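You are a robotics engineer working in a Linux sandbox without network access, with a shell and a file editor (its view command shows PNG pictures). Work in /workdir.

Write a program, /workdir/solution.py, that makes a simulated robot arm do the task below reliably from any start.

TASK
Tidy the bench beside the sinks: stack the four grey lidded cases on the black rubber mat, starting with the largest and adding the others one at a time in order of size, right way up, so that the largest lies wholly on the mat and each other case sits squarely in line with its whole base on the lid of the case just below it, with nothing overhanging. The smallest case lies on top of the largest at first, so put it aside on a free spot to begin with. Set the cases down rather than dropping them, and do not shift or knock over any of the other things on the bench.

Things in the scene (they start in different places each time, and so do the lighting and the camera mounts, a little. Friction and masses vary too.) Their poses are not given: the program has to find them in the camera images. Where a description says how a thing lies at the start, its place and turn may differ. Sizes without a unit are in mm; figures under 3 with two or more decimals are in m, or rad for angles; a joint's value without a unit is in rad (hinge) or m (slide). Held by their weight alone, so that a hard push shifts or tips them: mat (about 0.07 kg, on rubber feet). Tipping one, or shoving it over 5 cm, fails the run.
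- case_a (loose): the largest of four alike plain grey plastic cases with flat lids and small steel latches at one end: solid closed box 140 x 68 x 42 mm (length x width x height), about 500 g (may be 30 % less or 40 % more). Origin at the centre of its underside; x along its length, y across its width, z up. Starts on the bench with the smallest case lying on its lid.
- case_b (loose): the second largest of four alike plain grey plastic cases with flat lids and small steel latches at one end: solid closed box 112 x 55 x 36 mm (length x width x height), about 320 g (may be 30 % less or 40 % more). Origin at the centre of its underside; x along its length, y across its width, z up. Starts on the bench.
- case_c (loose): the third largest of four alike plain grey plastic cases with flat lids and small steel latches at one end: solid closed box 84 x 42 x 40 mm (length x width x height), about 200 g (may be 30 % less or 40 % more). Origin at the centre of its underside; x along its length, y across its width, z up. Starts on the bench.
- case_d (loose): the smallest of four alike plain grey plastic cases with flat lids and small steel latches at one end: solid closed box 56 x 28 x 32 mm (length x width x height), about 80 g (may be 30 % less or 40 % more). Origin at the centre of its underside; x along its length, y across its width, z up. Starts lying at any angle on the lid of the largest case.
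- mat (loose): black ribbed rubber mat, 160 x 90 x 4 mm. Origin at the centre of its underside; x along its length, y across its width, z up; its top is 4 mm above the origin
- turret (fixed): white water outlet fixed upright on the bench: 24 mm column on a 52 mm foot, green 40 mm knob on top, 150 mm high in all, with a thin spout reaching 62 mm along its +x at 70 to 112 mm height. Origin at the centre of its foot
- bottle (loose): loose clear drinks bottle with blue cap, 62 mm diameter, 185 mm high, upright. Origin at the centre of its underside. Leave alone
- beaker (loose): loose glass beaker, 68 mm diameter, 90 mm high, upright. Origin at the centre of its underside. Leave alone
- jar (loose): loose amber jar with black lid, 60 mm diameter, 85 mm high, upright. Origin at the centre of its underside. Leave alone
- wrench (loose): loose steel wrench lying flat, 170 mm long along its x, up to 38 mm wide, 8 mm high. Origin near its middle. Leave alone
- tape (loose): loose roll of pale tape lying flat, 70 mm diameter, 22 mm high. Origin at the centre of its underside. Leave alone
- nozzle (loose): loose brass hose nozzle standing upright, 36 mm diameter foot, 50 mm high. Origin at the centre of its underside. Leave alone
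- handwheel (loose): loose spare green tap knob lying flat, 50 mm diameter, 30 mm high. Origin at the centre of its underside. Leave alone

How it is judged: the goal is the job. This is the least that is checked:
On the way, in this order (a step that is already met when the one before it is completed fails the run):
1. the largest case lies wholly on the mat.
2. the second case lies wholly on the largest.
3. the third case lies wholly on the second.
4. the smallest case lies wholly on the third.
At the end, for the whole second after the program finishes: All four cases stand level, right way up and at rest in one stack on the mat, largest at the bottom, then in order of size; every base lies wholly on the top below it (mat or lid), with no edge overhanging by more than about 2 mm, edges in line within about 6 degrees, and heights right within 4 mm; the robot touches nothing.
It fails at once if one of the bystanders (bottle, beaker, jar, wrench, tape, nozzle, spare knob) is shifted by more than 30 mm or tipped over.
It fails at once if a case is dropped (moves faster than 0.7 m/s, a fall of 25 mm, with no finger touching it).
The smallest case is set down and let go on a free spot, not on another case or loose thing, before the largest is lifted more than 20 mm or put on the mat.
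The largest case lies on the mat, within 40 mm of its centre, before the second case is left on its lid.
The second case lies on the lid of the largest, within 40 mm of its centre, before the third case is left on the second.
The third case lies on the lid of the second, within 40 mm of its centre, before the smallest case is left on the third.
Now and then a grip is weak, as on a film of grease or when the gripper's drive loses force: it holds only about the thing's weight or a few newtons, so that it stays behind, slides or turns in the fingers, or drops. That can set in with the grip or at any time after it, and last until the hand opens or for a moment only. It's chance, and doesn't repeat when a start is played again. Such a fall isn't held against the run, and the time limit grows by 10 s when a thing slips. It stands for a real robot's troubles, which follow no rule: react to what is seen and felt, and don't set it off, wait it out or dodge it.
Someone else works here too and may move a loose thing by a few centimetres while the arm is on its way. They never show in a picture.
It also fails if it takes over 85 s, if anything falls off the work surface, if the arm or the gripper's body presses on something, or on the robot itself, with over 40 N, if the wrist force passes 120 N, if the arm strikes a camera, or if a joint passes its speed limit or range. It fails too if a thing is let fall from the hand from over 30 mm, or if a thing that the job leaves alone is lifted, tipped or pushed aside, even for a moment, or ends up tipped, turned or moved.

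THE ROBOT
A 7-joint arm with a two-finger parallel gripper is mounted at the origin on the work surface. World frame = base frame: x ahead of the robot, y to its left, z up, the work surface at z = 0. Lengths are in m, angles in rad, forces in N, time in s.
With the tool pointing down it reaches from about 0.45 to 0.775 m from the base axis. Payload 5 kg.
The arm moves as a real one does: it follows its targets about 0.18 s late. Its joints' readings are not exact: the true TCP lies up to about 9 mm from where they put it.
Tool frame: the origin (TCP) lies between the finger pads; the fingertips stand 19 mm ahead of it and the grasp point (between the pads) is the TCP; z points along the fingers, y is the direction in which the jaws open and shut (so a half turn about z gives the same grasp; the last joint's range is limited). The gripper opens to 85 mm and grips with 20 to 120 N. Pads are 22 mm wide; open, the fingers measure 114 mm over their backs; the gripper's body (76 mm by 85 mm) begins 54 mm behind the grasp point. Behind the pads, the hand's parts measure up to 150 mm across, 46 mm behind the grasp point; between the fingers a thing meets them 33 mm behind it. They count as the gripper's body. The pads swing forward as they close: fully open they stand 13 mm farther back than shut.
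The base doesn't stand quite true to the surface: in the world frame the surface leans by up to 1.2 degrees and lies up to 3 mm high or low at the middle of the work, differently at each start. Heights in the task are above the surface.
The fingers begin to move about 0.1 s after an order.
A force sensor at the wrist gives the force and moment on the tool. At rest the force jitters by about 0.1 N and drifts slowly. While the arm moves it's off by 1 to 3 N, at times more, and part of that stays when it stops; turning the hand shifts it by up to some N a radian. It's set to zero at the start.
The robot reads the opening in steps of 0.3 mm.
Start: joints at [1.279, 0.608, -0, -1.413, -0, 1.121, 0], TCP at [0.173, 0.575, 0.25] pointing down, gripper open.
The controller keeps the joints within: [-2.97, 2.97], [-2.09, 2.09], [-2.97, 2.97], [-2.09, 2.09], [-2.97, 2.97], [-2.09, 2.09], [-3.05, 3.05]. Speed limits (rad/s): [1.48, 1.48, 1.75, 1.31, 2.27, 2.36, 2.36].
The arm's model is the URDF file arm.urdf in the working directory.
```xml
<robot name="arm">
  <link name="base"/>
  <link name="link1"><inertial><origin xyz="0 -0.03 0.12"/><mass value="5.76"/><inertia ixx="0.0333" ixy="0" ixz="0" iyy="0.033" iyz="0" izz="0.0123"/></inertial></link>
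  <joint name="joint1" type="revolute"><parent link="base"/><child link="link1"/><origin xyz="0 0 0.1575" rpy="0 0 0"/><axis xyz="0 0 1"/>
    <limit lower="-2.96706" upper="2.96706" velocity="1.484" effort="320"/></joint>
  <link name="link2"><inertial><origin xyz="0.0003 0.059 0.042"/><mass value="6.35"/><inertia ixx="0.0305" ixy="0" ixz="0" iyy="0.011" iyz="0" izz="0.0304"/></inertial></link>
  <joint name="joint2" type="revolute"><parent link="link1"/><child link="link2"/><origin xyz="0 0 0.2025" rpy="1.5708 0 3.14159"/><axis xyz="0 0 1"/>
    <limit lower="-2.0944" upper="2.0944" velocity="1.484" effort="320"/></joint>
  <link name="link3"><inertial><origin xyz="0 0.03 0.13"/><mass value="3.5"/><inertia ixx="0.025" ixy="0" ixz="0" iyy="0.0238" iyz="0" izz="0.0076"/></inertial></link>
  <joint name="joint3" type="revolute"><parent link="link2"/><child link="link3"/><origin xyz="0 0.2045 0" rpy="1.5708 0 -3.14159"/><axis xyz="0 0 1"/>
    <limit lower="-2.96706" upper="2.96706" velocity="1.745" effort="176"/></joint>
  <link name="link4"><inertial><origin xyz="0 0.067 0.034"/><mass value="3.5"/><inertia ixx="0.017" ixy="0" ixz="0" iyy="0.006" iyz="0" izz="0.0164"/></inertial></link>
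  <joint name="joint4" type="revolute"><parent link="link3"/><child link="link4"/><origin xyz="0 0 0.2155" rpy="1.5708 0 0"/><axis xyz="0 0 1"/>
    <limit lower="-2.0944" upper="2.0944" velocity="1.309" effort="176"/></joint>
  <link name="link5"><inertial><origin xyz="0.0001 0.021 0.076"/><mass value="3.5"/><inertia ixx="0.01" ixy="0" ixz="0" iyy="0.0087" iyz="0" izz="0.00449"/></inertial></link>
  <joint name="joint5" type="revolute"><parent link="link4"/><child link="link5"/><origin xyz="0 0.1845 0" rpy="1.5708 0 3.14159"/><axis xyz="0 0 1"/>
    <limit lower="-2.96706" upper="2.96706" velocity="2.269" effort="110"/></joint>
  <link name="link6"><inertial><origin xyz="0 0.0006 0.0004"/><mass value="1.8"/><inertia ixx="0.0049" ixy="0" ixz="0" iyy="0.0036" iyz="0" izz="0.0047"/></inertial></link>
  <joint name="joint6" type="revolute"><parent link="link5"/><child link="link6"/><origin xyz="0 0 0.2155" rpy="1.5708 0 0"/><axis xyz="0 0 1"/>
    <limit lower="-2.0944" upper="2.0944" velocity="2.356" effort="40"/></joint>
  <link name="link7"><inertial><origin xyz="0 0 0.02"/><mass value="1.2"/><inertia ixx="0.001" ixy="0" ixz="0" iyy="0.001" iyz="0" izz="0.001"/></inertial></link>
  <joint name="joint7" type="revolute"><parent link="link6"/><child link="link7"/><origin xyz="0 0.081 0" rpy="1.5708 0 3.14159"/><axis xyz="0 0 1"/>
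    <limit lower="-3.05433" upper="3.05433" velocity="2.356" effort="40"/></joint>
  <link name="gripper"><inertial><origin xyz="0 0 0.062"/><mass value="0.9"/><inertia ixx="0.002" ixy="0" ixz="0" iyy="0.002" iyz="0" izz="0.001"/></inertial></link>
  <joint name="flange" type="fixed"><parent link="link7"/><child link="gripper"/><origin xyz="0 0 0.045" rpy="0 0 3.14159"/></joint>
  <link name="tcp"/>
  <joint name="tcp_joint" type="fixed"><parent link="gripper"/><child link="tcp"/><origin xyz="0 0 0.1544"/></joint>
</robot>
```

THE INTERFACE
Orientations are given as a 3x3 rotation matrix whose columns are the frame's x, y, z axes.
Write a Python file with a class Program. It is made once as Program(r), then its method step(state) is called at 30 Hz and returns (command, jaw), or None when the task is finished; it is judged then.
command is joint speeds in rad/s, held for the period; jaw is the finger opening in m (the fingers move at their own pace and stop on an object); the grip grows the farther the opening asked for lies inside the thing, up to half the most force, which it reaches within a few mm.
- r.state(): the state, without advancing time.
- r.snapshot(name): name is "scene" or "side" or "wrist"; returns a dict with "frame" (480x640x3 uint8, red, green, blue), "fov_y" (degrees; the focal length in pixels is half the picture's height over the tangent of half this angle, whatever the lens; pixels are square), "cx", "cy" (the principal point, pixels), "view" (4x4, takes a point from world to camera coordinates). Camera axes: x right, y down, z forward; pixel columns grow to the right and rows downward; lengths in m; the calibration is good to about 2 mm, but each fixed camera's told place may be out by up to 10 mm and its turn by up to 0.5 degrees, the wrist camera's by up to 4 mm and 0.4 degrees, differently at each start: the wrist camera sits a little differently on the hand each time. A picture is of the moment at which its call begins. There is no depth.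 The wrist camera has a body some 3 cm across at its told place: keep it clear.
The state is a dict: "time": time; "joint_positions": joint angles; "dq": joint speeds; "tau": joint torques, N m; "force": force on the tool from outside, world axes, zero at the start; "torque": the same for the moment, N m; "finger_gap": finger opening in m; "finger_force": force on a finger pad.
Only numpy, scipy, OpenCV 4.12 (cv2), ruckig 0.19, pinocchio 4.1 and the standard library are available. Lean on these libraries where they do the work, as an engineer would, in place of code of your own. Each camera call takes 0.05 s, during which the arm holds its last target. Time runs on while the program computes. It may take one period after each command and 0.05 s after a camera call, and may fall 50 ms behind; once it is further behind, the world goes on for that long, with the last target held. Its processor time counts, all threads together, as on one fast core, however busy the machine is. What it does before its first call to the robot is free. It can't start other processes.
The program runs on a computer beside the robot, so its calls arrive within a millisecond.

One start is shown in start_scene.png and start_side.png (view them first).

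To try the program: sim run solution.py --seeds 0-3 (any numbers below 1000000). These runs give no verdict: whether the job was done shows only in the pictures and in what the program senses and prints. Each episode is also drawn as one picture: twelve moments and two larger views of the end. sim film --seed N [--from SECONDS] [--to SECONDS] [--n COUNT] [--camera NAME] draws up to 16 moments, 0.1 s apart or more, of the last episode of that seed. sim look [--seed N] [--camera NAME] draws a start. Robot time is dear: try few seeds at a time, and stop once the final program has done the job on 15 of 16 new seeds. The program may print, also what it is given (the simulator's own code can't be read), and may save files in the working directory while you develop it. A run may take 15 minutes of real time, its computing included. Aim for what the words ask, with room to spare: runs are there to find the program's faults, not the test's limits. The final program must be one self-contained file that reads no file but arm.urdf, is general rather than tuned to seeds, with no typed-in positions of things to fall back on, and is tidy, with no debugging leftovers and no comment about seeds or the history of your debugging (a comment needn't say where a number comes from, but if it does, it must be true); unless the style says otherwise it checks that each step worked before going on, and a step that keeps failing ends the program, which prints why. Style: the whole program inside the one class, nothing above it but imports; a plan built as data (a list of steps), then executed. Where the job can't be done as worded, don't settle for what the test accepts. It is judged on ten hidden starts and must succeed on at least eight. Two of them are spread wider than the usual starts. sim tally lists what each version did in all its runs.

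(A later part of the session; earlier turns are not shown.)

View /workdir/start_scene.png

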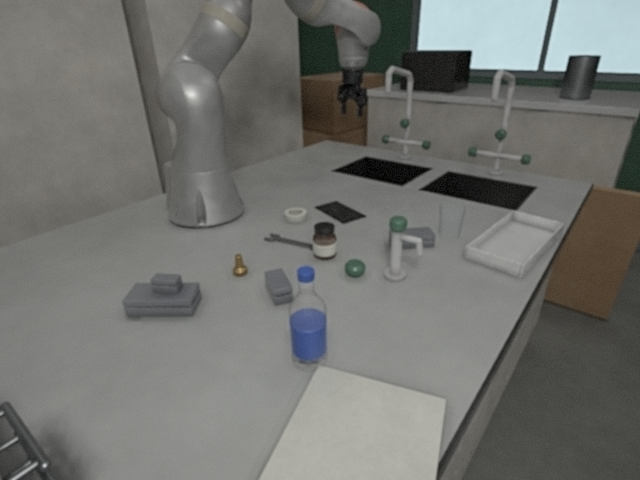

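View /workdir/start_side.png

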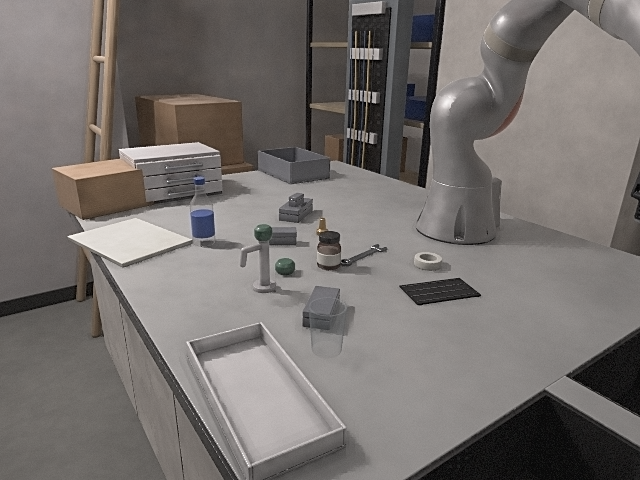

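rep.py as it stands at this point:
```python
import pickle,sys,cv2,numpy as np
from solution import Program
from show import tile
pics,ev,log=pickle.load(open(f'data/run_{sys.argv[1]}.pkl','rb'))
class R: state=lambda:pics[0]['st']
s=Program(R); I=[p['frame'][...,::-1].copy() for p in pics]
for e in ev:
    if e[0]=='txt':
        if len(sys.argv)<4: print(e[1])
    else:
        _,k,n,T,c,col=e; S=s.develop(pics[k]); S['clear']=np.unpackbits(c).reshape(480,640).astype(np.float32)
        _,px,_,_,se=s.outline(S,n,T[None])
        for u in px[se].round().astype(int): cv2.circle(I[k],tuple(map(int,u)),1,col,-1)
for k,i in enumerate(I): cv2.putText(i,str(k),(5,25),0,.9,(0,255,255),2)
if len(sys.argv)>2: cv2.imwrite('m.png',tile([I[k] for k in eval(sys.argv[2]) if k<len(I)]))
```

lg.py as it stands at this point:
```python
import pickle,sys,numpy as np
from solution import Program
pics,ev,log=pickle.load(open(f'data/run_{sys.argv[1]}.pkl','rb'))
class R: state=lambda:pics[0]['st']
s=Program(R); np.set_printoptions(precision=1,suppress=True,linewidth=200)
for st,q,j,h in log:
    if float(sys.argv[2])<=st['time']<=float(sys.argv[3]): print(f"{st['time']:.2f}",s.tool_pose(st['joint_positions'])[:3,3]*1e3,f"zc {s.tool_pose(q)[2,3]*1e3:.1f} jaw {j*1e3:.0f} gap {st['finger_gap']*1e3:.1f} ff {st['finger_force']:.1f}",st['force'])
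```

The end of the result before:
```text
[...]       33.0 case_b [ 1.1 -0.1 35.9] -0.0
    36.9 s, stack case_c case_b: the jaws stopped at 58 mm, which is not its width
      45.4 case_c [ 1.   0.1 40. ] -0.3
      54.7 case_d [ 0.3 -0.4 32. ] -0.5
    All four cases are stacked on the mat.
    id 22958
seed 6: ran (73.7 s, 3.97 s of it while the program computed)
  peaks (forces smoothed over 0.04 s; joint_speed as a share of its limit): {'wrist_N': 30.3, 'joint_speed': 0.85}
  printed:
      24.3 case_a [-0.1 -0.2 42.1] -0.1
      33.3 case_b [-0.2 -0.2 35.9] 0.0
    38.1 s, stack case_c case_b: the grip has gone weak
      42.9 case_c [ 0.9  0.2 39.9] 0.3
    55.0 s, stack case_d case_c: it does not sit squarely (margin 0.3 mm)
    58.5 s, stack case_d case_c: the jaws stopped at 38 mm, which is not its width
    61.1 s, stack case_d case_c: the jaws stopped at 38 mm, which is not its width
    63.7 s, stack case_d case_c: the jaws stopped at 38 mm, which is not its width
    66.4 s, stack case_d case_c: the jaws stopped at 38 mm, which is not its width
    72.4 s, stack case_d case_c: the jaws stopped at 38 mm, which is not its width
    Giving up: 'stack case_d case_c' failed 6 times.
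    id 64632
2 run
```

```bash
cd /workdir; python3 rep.py 22958 "range(21,33)" | cut -c1-150 ; cp m.png m2.png; python3 rep.py 64632 "range(26,35)" | cut -c1-150; python3 lg.py 22958 35.3 36.5;  python3 lg.py 64632 37.9 38.8
```

View /workdir/m2.png

View /workdir/m.png

```text
4.9 #6 {'mat': array([557.5, 208.4,   7.2]), 'case_a': array([349.2, 397.4,  45.8]), 'case_b': array([484.2, -34. ,  33.3]), 'case_c': array([ 535.7, 
8.8 #7 pile case_d 0.70 [355.9 385.6  77.9] d [-1.5 -3.6  1.8] 0.2
8.8 #7 top  case_d 0.71 [355.6 385.4  77.9] d [-1.8 -3.8  1.7] 0.6
10.1 #8    grip 0.53 [-0.3  2.  -3.5] [ 0. -0.  0.] gap 27.1 F 59
12.9 #9    grip 0.53 [-0.3  2.  -3.5] [ 0. -0.  0.] gap 27.1 F 59
14.7 #9 release case_d [548.  380.   37.3] z err 2.1 Fz 16
15.6 #10 pile case_d 0.84 [547.8 381.5  33.3] d [-0.7  1.3 -4. ] 0.1
17.4 #11 pile case_a 0.86 [344.9 394.4  45.7] d [-2.1 -0.4 -1.9] -0.2
18.7 #12    grip 0.69 [  0.4   2.  -20.3] [-0.  0. -0.] gap 67.7 F 60
20.7 #13    grip 0.82 [  2.    1.2 -21.3] [-0.   0.5  0. ] gap 67.4 F 68
20.7 #13 pile mat 0.90 [557.4 206.    9.4] d [-0.  -2.3  2.2] -0.3
22.2 #14    grip 0.83 [  2.    1.2 -21.3] [-0.   0.5  0. ] gap 67.4 F 68
22.2 #14 pile mat 0.66 [556.5 206.3  10. ] d [-0.9  0.3  0.6] -0.1
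23.9 #14 release case_a [556.4 206.3  49.1] z err -3.0 Fz 16
24.9 #15 pile case_a 0.79 [557.1 205.8  49. ] d [ 0.7 -0.5 -0. ] 0.2
24.9 #15 top  case_a 0.79 [557.7 205.6  49.2] d [ 1.4 -0.6  0.1] 0.0
26.2 #16 pile case_b 0.90 [481.3 -34.8  34.7] d [-0.3 -3.   1.4] -0.2
27.6 #17    grip 0.75 [-0.3  1.6 -9.6] [-0. -0.  0.] gap 54.3 F 59
29.6 #18    grip 0.67 [-0.3  1.6 -9.6] [-0. -0.  0.] gap 54.3 F 64
29.6 #18 pile case_a 0.73 [557.9 206.2  49.3] d [0.1 0.6 0.1] 0.1
30.6 #19    grip 0.65 [-0.3  1.6 -9.6] [-0. -0.  0.] gap 54.3 F 64
30.6 #19 pile case_a 0.73 [557.7 205.8  49.3] d [-0.1 -0.4  0. ] -0.5
32.0 #19 release case_b [557.7 205.8  85.6] z err 0.3 Fz 7
33.0 #20 pile case_b 0.79 [557.8 206.   85.5] d [ 0.1  0.2 -0.1] 0.5
33.0 #20 top  case_b 0.77 [558.9 205.8  85.5] d [ 1.2  0.1 -0.1] 0.5
34.8 #21 pile case_c 0.82 [ 529.4 -264.3   22.8] d [ -6.8  -3.2 -12.2] -0.4
37.3 #22 pile case_c 0.85 [ 532.9 -264.7   29.1] d [ 3.4 -0.9  6.2] 0.1
38.7 #23    grip 0.66 [ -1.2   2.  -13.4] [-0. -0. -0.] gap 41.5 F 60
41.8 #24    grip 0.80 [  0.1   1.4 -16.2] [-0.  -2.1 -0. ] gap 41.5 F 61
41.8 #24 pile case_b 0.76 [558.9 205.8  85.6] d [-0.  -0.1  0.1] 0.0
42.7 #25    grip 0.75 [  0.1   1.4 -16.2] [-0.  -2.1 -0. ] gap 41.5 F 61
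42.7 #25 pile case_b 0.70 [558.6 205.6  85.6] d [-0.3 -0.1  0.1] 0.0
44.5 #25 release case_c [558.6 205.7 124.3] z err -1.3 Fz 12
45.4 #26 pile case_c 0.72 [558.9 206.1 124.4] d [0.3 0.4 0.1] -0.1
45.4 #26 top  case_c 0.64 [559.9 206.1 124.4] d [1.3 0.4 0.1] -0.4
46.9 #27 pile case_d 0.86 [547.9 381.5  32.8] d [ 0.   0.  -0.5] 0.1
48.3 #28    grip 0.57 [-0.6  1.2 -3.4] [ 0. -0.  0.] gap 27.1 F 60
50.7 #29    grip 0.79 [-0.6  1.2 -3.4] [ 0. -0.  0.] gap 27.1 F 59
50.7 #29 pile case_c 0.70 [560.2 206.1 124.5] d [ 0.3 -0.   0.1] 0.2
51.6 #30    grip 0.64 [-0.6  1.2 -3.4] [ 0. -0.  0.] gap 27.1 F 59
51.6 #30 pile case_c 0.71 [559.8 206.  124.6] d [-0.4 -0.1  0.1] -0.1
53.7 #30 release case_d [559.8 206.  152.5] z err -4.1 Fz 12
54.7 #31 pile case_d 0.66 [560.1 206.3 152.5] d [0.3 0.3 0. ] -0.5
54.7 #31 top  case_d 0.75 [560.4 205.9 152.5] d [ 0.6 -0.2 -0. ] -0.9
4.9 #6 {'mat': array([689.1, -76.2,   9.8]), 'case_a': array([494.3, 305.6,  44.9]), 'case_b': array([ 425.4, -273.3,   35.8]), 'case_c': array([540.4
8.6 #7 pile case_d 0.75 [515.5 293.6  76.8] d [-2.5 -1.5  0.8] -0.1
8.6 #7 top  case_d 0.80 [515.2 293.1  76.8] d [-3.  -1.2  0.8] -0.7
10.0 #8    grip 0.54 [-0.4  2.1 -3.4] [-0. -0. -0.] gap 27.1 F 61
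12.2 #9    grip 0.74 [-0.4  2.1 -3.4] [-0. -0. -0.] gap 27.1 F 59
13.7 #9 release case_d [336. 456.  38.] z err 5.2 Fz 31
14.7 #10 pile case_d 0.80 [335.6 455.6  36.6] d [-0.2  0.6 -1.4] -0.3
16.1 #11 pile case_a 0.89 [497.3 305.5  47.5] d [-0.4 -2.8  1.8] 0.1
17.4 #12    grip 0.89 [  0.3   1.3 -20.5] [ 0. -0. -0.] gap 67.4 F 66
20.1 #13    grip 0.84 [  0.3   1.3 -20.5] [ 0. -0. -0.] gap 67.4 F 68
20.1 #13 pile mat 0.91 [688.4 -76.3   9.8] d [-0.7 -0.2  0. ] -0.2
21.6 #14    grip 0.81 [  0.3   1.3 -20.5] [ 0. -0. -0.] gap 67.4 F 68
21.6 #14 pile mat 0.84 [686.6 -76.7  10.7] d [-1.7 -0.8  0.9] 0.2
23.3 #14 release case_a [686.6 -76.7  49.7] z err -2.9 Fz 8
24.3 #15 pile case_a 0.84 [686.7 -77.   49.7] d [ 0.2 -0.2 -0.1] 0.1
24.3 #15 top  case_a 0.80 [686.6 -77.2  49.7] d [ 0.1 -0.4  0. ] 0.0
26.3 #16 pile case_b 0.90 [ 426.9 -277.    38.5] d [-1.8 -3.6  2.8] -0.7
27.6 #17    grip 0.77 [  1.3   1.1 -12.7] [ 0. -0.  0.] gap 54.3 F 62
30.1 #18    grip 0.87 [  2.3   1.9 -12.7] [0.  3.5 0. ] gap 54.0 F 71
30.1 #18 pile case_a 0.69 [687.7 -76.2  49.8] d [0.9 1.1 0. ] -0.3
31.4 #19    grip 0.83 [  2.3   1.9 -12.7] [0.  3.5 0. ] gap 54.0 F 71
31.4 #19 pile case_a 0.74 [686.8 -77.1  49.8] d [-0.6 -1.  -0. ] -0.0
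32.4 #19 release case_b [686.8 -77.   90.1] z err 4.4 Fz 5
33.3 #20 pile case_b 0.73 [689.4 -77.4  90. ] d [ 2.7  0.1 -0.1] 0.2
33.3 #20 top  case_b 0.73 [689.2 -77.6  89.9] d [ 2.5 -0.1 -0.2] 0.2
34.9 #21 pile case_c 0.89 [538.1 151.6  40.4] d [-3.1 -0.2  1.3] -0.2
36.2 #22    grip 0.51 [  0.1   0.8 -13.4] [-0.  0. -0.] gap 41.5 F 60
38.8 #23    grip 0.45 [  0.1   0.8 -13.4] [-0.  0. -0.] gap 41.2 F 67
38.8 #23 pile case_b 0.72 [687.2 -76.5  89.9] d [-2.2  0.7 -0.1] -0.2
39.8 #24    grip 0.49 [  0.1   0.8 -13.4] [-0.  0. -0.] gap 41.2 F 67
39.8 #24 pile case_b 0.70 [686.3 -76.8  89.9] d [-0.7 -0.4 -0. ] 0.1
41.9 #24 release case_c [686.4 -76.8 124.7] z err -5.2 Fz 11
42.9 #25 pile case_c 0.64 [687.  -76.4 124.8] d [0.5 0.4 0.1] 0.2
42.9 #25 top  case_c 0.62 [687.9 -76.4 124.8] d [1.4 0.7 0.1] 0.5
44.9 #26 pile case_d 0.86 [335.7 455.3  35.8] d [-0.3 -0.  -0.9] 0.0
46.3 #27    grip 0.76 [-0.1  1.8 -3.8] [ 0. -0.  0.] gap 27.1 F 61
49.5 #28    grip 0.56 [-0.1  1.8 -3.8] [ 0. -0.  0.] gap 27.1 F 59
49.5 #28 pile case_c 0.61 [688.4 -76.4 124.9] d [0.5 0.  0.1] -0.0
50.6 #29    grip 0.64 [9.2 2.4 8.8] [ -0.  -14.8   0. ] gap 27.1 F 59
50.6 #29 pile case_c 0.60 [687.5 -76.8 125. ] d [-0.8 -0.5  0.1] 0.2
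54.1 #29 release case_d [687.6 -76.7 144.4] z err -12.6 Fz 11
55.0 #30 pile case_d 0.53 [687.  -77.7 144.4] d [-0.4 -1.  -0.1] -0.2
55.0 #30 top  case_d 0.55 [674.  -72.8 144.4] d [-14.    1.5  -0.1] -0.0
56.3 #31 pile case_d 0.57 [675.6 -73.2 144.3] d [ 1.6 -0.1 -0. ] 0.2
56.3 #31 top  case_d 0.59 [674.4 -72.7 144.3] d [ 0.4  0.2 -0. ] 0.9
58.9 #32 MISS pile case_d
58.9 #32 top  case_d 0.54 [675.1 -71.4 144.4] d [0.5 1.3 0. ] -2.2
61.6 #33 pile case_d 0.56 [674.8 -71.2 144.3] d [-0.3  0.1 -0.1] -0.3
61.6 #33 top  case_d 0.59 [675.2 -70.9 144.3] d [-0.   0.6 -0. ] -0.3
64.2 #34 pile case_d 0.55 [675.5 -70.8 144.3] d [ 0.3  0.1 -0.1] -0.0
64.2 #34 top  case_d 0.61 [676.5 -70.  144.3] d [ 1.2  1.1 -0.1] 1.1
66.8 #35 pile case_d 0.51 [676.  -70.1 144.2] d [-0.6 -0.1 -0. ] -0.1
66.8 #35 top  case_d 0.57 [729.9 -83.1 144.2] d [54.9 -2.9 -0. ] 90.9
68.5 #36 MISS pile case_d
68.5 #36 top  case_d 0.74 [677.6 -75.  144.2] d [-1. 53. -0.] 87.7
70.2 #37 MISS pile case_d
70.2 #37 top  case_d 0.62 [678.5 -67.9 144.2] d [-0.6  7.1 -0. ] 1.1
35.32 [ 533.1 -260.    96.9] zc 71.3 jaw 66 gap 65.9 ff 0.0 [0.8 0.1 1. ]
35.35 [ 532.6 -260.3   92.1] zc 66.3 jaw 66 gap 65.9 ff 0.0 [0.6 0.7 0.7]
35.38 [ 532.1 -260.6   87.1] zc 61.2 jaw 66 gap 65.9 ff 0.0 [-0.5  0.9  0.9]
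35.42 [ 531.6 -260.9   82. ] zc 56.1 jaw 66 gap 65.9 ff 0.0 [0.9 0.4 1.1]
35.45 [ 531.1 -261.2   77. ] zc 51.0 jaw 66 gap 65.9 ff 0.0 [0.9 0.2 0.8]
35.48 [ 530.7 -261.5   71.9] zc 45.9 jaw 66 gap 65.9 ff 0.0 [ 1.6 -0.8 -0.1]
35.52 [ 530.4 -261.8   66.9] zc 40.6 jaw 66 gap 65.9 ff 0.0 [ 0.4 -0.1 -0.1]
35.55 [ 530.1 -261.9   61.8] zc 35.3 jaw 66 gap 65.9 ff 0.0 [ 0.1 -1.2 -0.1]
35.58 [ 529.8 -262.1   56.7] zc 30.0 jaw 66 gap 65.9 ff 0.0 [-0.9 -0.8  0.6]
35.62 [ 529.7 -262.2   51.5] zc 24.7 jaw 66 gap 65.9 ff 0.0 [-0.8 -0.3  0.4]
35.65 [ 529.6 -262.3   46.3] zc 19.8 jaw 66 gap 65.9 ff 0.0 [-0.7 -0.5 -0.4]
35.68 [ 529.5 -262.3   41.1] zc 15.8 jaw 66 gap 65.9 ff 0.0 [-0.4 -0.5  0.3]
35.72 [ 529.4 -262.3   35.9] zc 12.8 jaw 66 gap 65.9 ff 0.0 [-0.2 -0.2  0.3]
35.75 [ 529.3 -262.4   30.9] zc 10.9 jaw 66 gap 65.9 ff 0.0 [ 0.2  0.1 -1. ]
35.78 [ 529.3 -262.3   26.4] zc 9.9 jaw 66 gap 65.9 ff 0.0 [-0.1 -0.3 -0.7]
35.82 [ 529.2 -262.3   22.3] zc 9.7 jaw 66 gap 65.9 ff 0.0 [ 0.7 -0.8 -1.3]
35.85 [ 529.2 -262.3   19.1] zc 9.7 jaw 66 gap 65.9 ff 0.0 [ 1.4 -0.7 -1.1]
35.88 [ 529.1 -262.3   16.4] zc 9.7 jaw 66 gap 65.9 ff 0.0 [-0.1 -0.1 -1.4]
35.92 [ 529.1 -262.2   14.4] zc 9.7 jaw 66 gap 65.9 ff 0.0 [ 0.6  0.2 -1. ]
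35.95 [ 529.  -262.3   13. ] zc 9.7 jaw 32 gap 65.9 ff 0.0 [ 0.6 -0.8 -0.5]
35.98 [ 529.  -262.3   12. ] zc 9.7 jaw 32 gap 65.9 ff 0.0 [ 0.2 -0.4 -0.5]
36.02 [ 529.  -262.3   11.3] zc 9.7 jaw 32 gap 65.9 ff 0.0 [ 0.7 -0.  -0.6]
36.05 [ 529.  -262.    10.9] zc 9.7 jaw 32 gap 62.8 ff 33.9 [-9.4 30.4 67.1]
36.08 [ 529.1 -260.9   11.5] zc 9.7 jaw 32 gap 59.2 ff 53.0 [-24.   38.5 108. ]
36.12 [ 529.1 -260.4   11.8] zc 9.7 jaw 32 gap 58.3 ff 50.6 [-24.5  34.7 102.1]
36.15 [ 529.1 -260.4   11.8] zc 9.7 jaw 32 gap 58.3 ff 50.7 [-25.   33.5 102. ]
36.18 [ 529.1 -260.3   11.8] zc 9.7 jaw 32 gap 58.3 ff 51.8 [-25.5  34.  104.4]
36.22 [ 529.1 -260.3   11.8] zc 9.7 jaw 32 gap 58.3 ff 52.6 [-26.   34.2 105.9]
36.25 [ 529.1 -260.3   11.8] zc 9.7 jaw 66 gap 58.3 ff 53.1 [-26.3  34.2 107. ]
36.28 [ 529.1 -260.3   11.8] zc 9.7 jaw 66 gap 58.3 ff 53.5 [-26.5  34.3 107.8]
36.32 [ 529.1 -260.3   11.8] zc 9.7 jaw 66 gap 58.3 ff 53.8 [-26.7  34.5 108.3]
36.35 [ 529.1 -260.5   11.3] zc 9.7 jaw 66 gap 61.6 ff 15.5 [-11.9  -2.4  31.3]
36.38 [ 529.2 -262.1   10.7] zc 9.7 jaw 66 gap 65.3 ff 5.6 [-3.2 -7.9 10.3]
36.42 [ 529.2 -262.5   10.4] zc 9.9 jaw 66 gap 65.9 ff 13.7 [-5.1  0.1 27.1]
36.45 [ 529.2 -262.5   10.4] zc 11.8 jaw 66 gap 65.9 ff 13.9 [-5.8 -0.7 27.9]
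36.48 [ 529.2 -262.5   10.5] zc 15.9 jaw 66 gap 65.9 ff 11.5 [-4.9 -0.9 22.8]
37.92 [636.3  10.6 214. ] zc 214.0 jaw 32 gap 41.5 ff 60.6 [ 0.6  0.6 -2.3]
37.95 [641.3   0.2 214. ] zc 214.0 jaw 32 gap 41.5 ff 60.6 [-0.8  0.3 -0.8]
37.98 [645.8  -9.7 214. ] zc 214.0 jaw 32 gap 41.5 ff 60.6 [ 0.9 -0.6 -1.4]
38.02 [649.7 -19.  214. ] zc 214.0 jaw 32 gap 41.5 ff 60.6 [-0.3 -0.7 -0.7]
38.05 [653.3 -27.6 214. ] zc 214.0 jaw 32 gap 41.5 ff 60.6 [-1.1 -1.  -1.4]
38.08 [656.4 -35.7 214. ] zc 214.0 jaw 32 gap 41.5 ff 60.8 [ 0.2 -2.2 -0.1]
38.12 [659.2 -42.8 214. ] zc 214.0 jaw 32 gap 41.5 ff 60.8 [-0.1 -0.2 -1.4]
38.15 [661.5 -49.2 214.1] zc 214.0 jaw 32 gap 41.8 ff 19.0 [ 0.1 -1.5 -1. ]
38.18 [663.4 -54.7 214. ] zc 214.1 jaw 32 gap 41.8 ff 12.7 [ 0.2 -1.7 -0.6]
38.22 [664.9 -59.1 214. ] zc 214.1 jaw 32 gap 41.2 ff 68.3 [ 2.  -4.  -2.9]
38.25 [665.4 -61.1 213.9] zc 214.1 jaw 32 gap 41.2 ff 66.5 [ 2.2 -6.2 -1.6]
38.28 [665.1 -60.2 213.9] zc 214.1 jaw 32 gap 41.2 ff 66.6 [ 1.7 -2.8 -1.1]
38.32 [664.3 -57.9 213.8] zc 214.1 jaw 32 gap 41.2 ff 66.6 [ 0.7  0.3 -0.9]
38.35 [663.7 -55.8 213.8] zc 214.1 jaw 32 gap 41.2 ff 66.6 [-1.1  0.6 -1.5]
38.38 [663.3 -54.3 214. ] zc 214.1 jaw 32 gap 41.2 ff 66.6 [-0.6  1.2 -0.8]
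38.42 [663.2 -53.9 214. ] zc 214.1 jaw 32 gap 41.2 ff 66.6 [-0.6  1.5 -1.2]
38.45 [663.3 -54.3 214. ] zc 214.0 jaw 32 gap 41.2 ff 66.6 [-0.7  1.5 -1.2]
38.48 [663.8 -55.5 214. ] zc 214.0 jaw 32 gap 41.2 ff 66.6 [-0.6  1.2 -0.9]
38.52 [664.5 -57.6 214. ] zc 214.0 jaw 32 gap 41.2 ff 66.6 [-1.   0.8 -1.7]
38.55 [665.4 -60.  214. ] zc 214.0 jaw 32 gap 41.2 ff 66.6 [-0.9  0.4 -1.6]
38.58 [666.2 -62.8 214. ] zc 214.0 jaw 32 gap 41.2 ff 66.6 [-0.1 -0.4 -2. ]
38.62 [667.  -65.2 214. ] zc 214.0 jaw 32 gap 41.2 ff 66.6 [-0.  -1.3 -1.2]
38.65 [667.7 -67.3 213.9] zc 214.0 jaw 32 gap 41.2 ff 66.6 [ 0.4 -0.8 -1. ]
38.68 [668.2 -68.9 214. ] zc 214.0 jaw 32 gap 41.2 ff 66.6 [ 0.6 -1.3 -1.3]
38.72 [668.6 -70.2 213.9] zc 214.0 jaw 32 gap 41.2 ff 66.6 [ 0.9 -0.8 -0.9]
38.75 [668.8 -71.1 214. ] zc 214.0 jaw 32 gap 41.2 ff 66.6 [ 0.5 -1.  -1.5]
```

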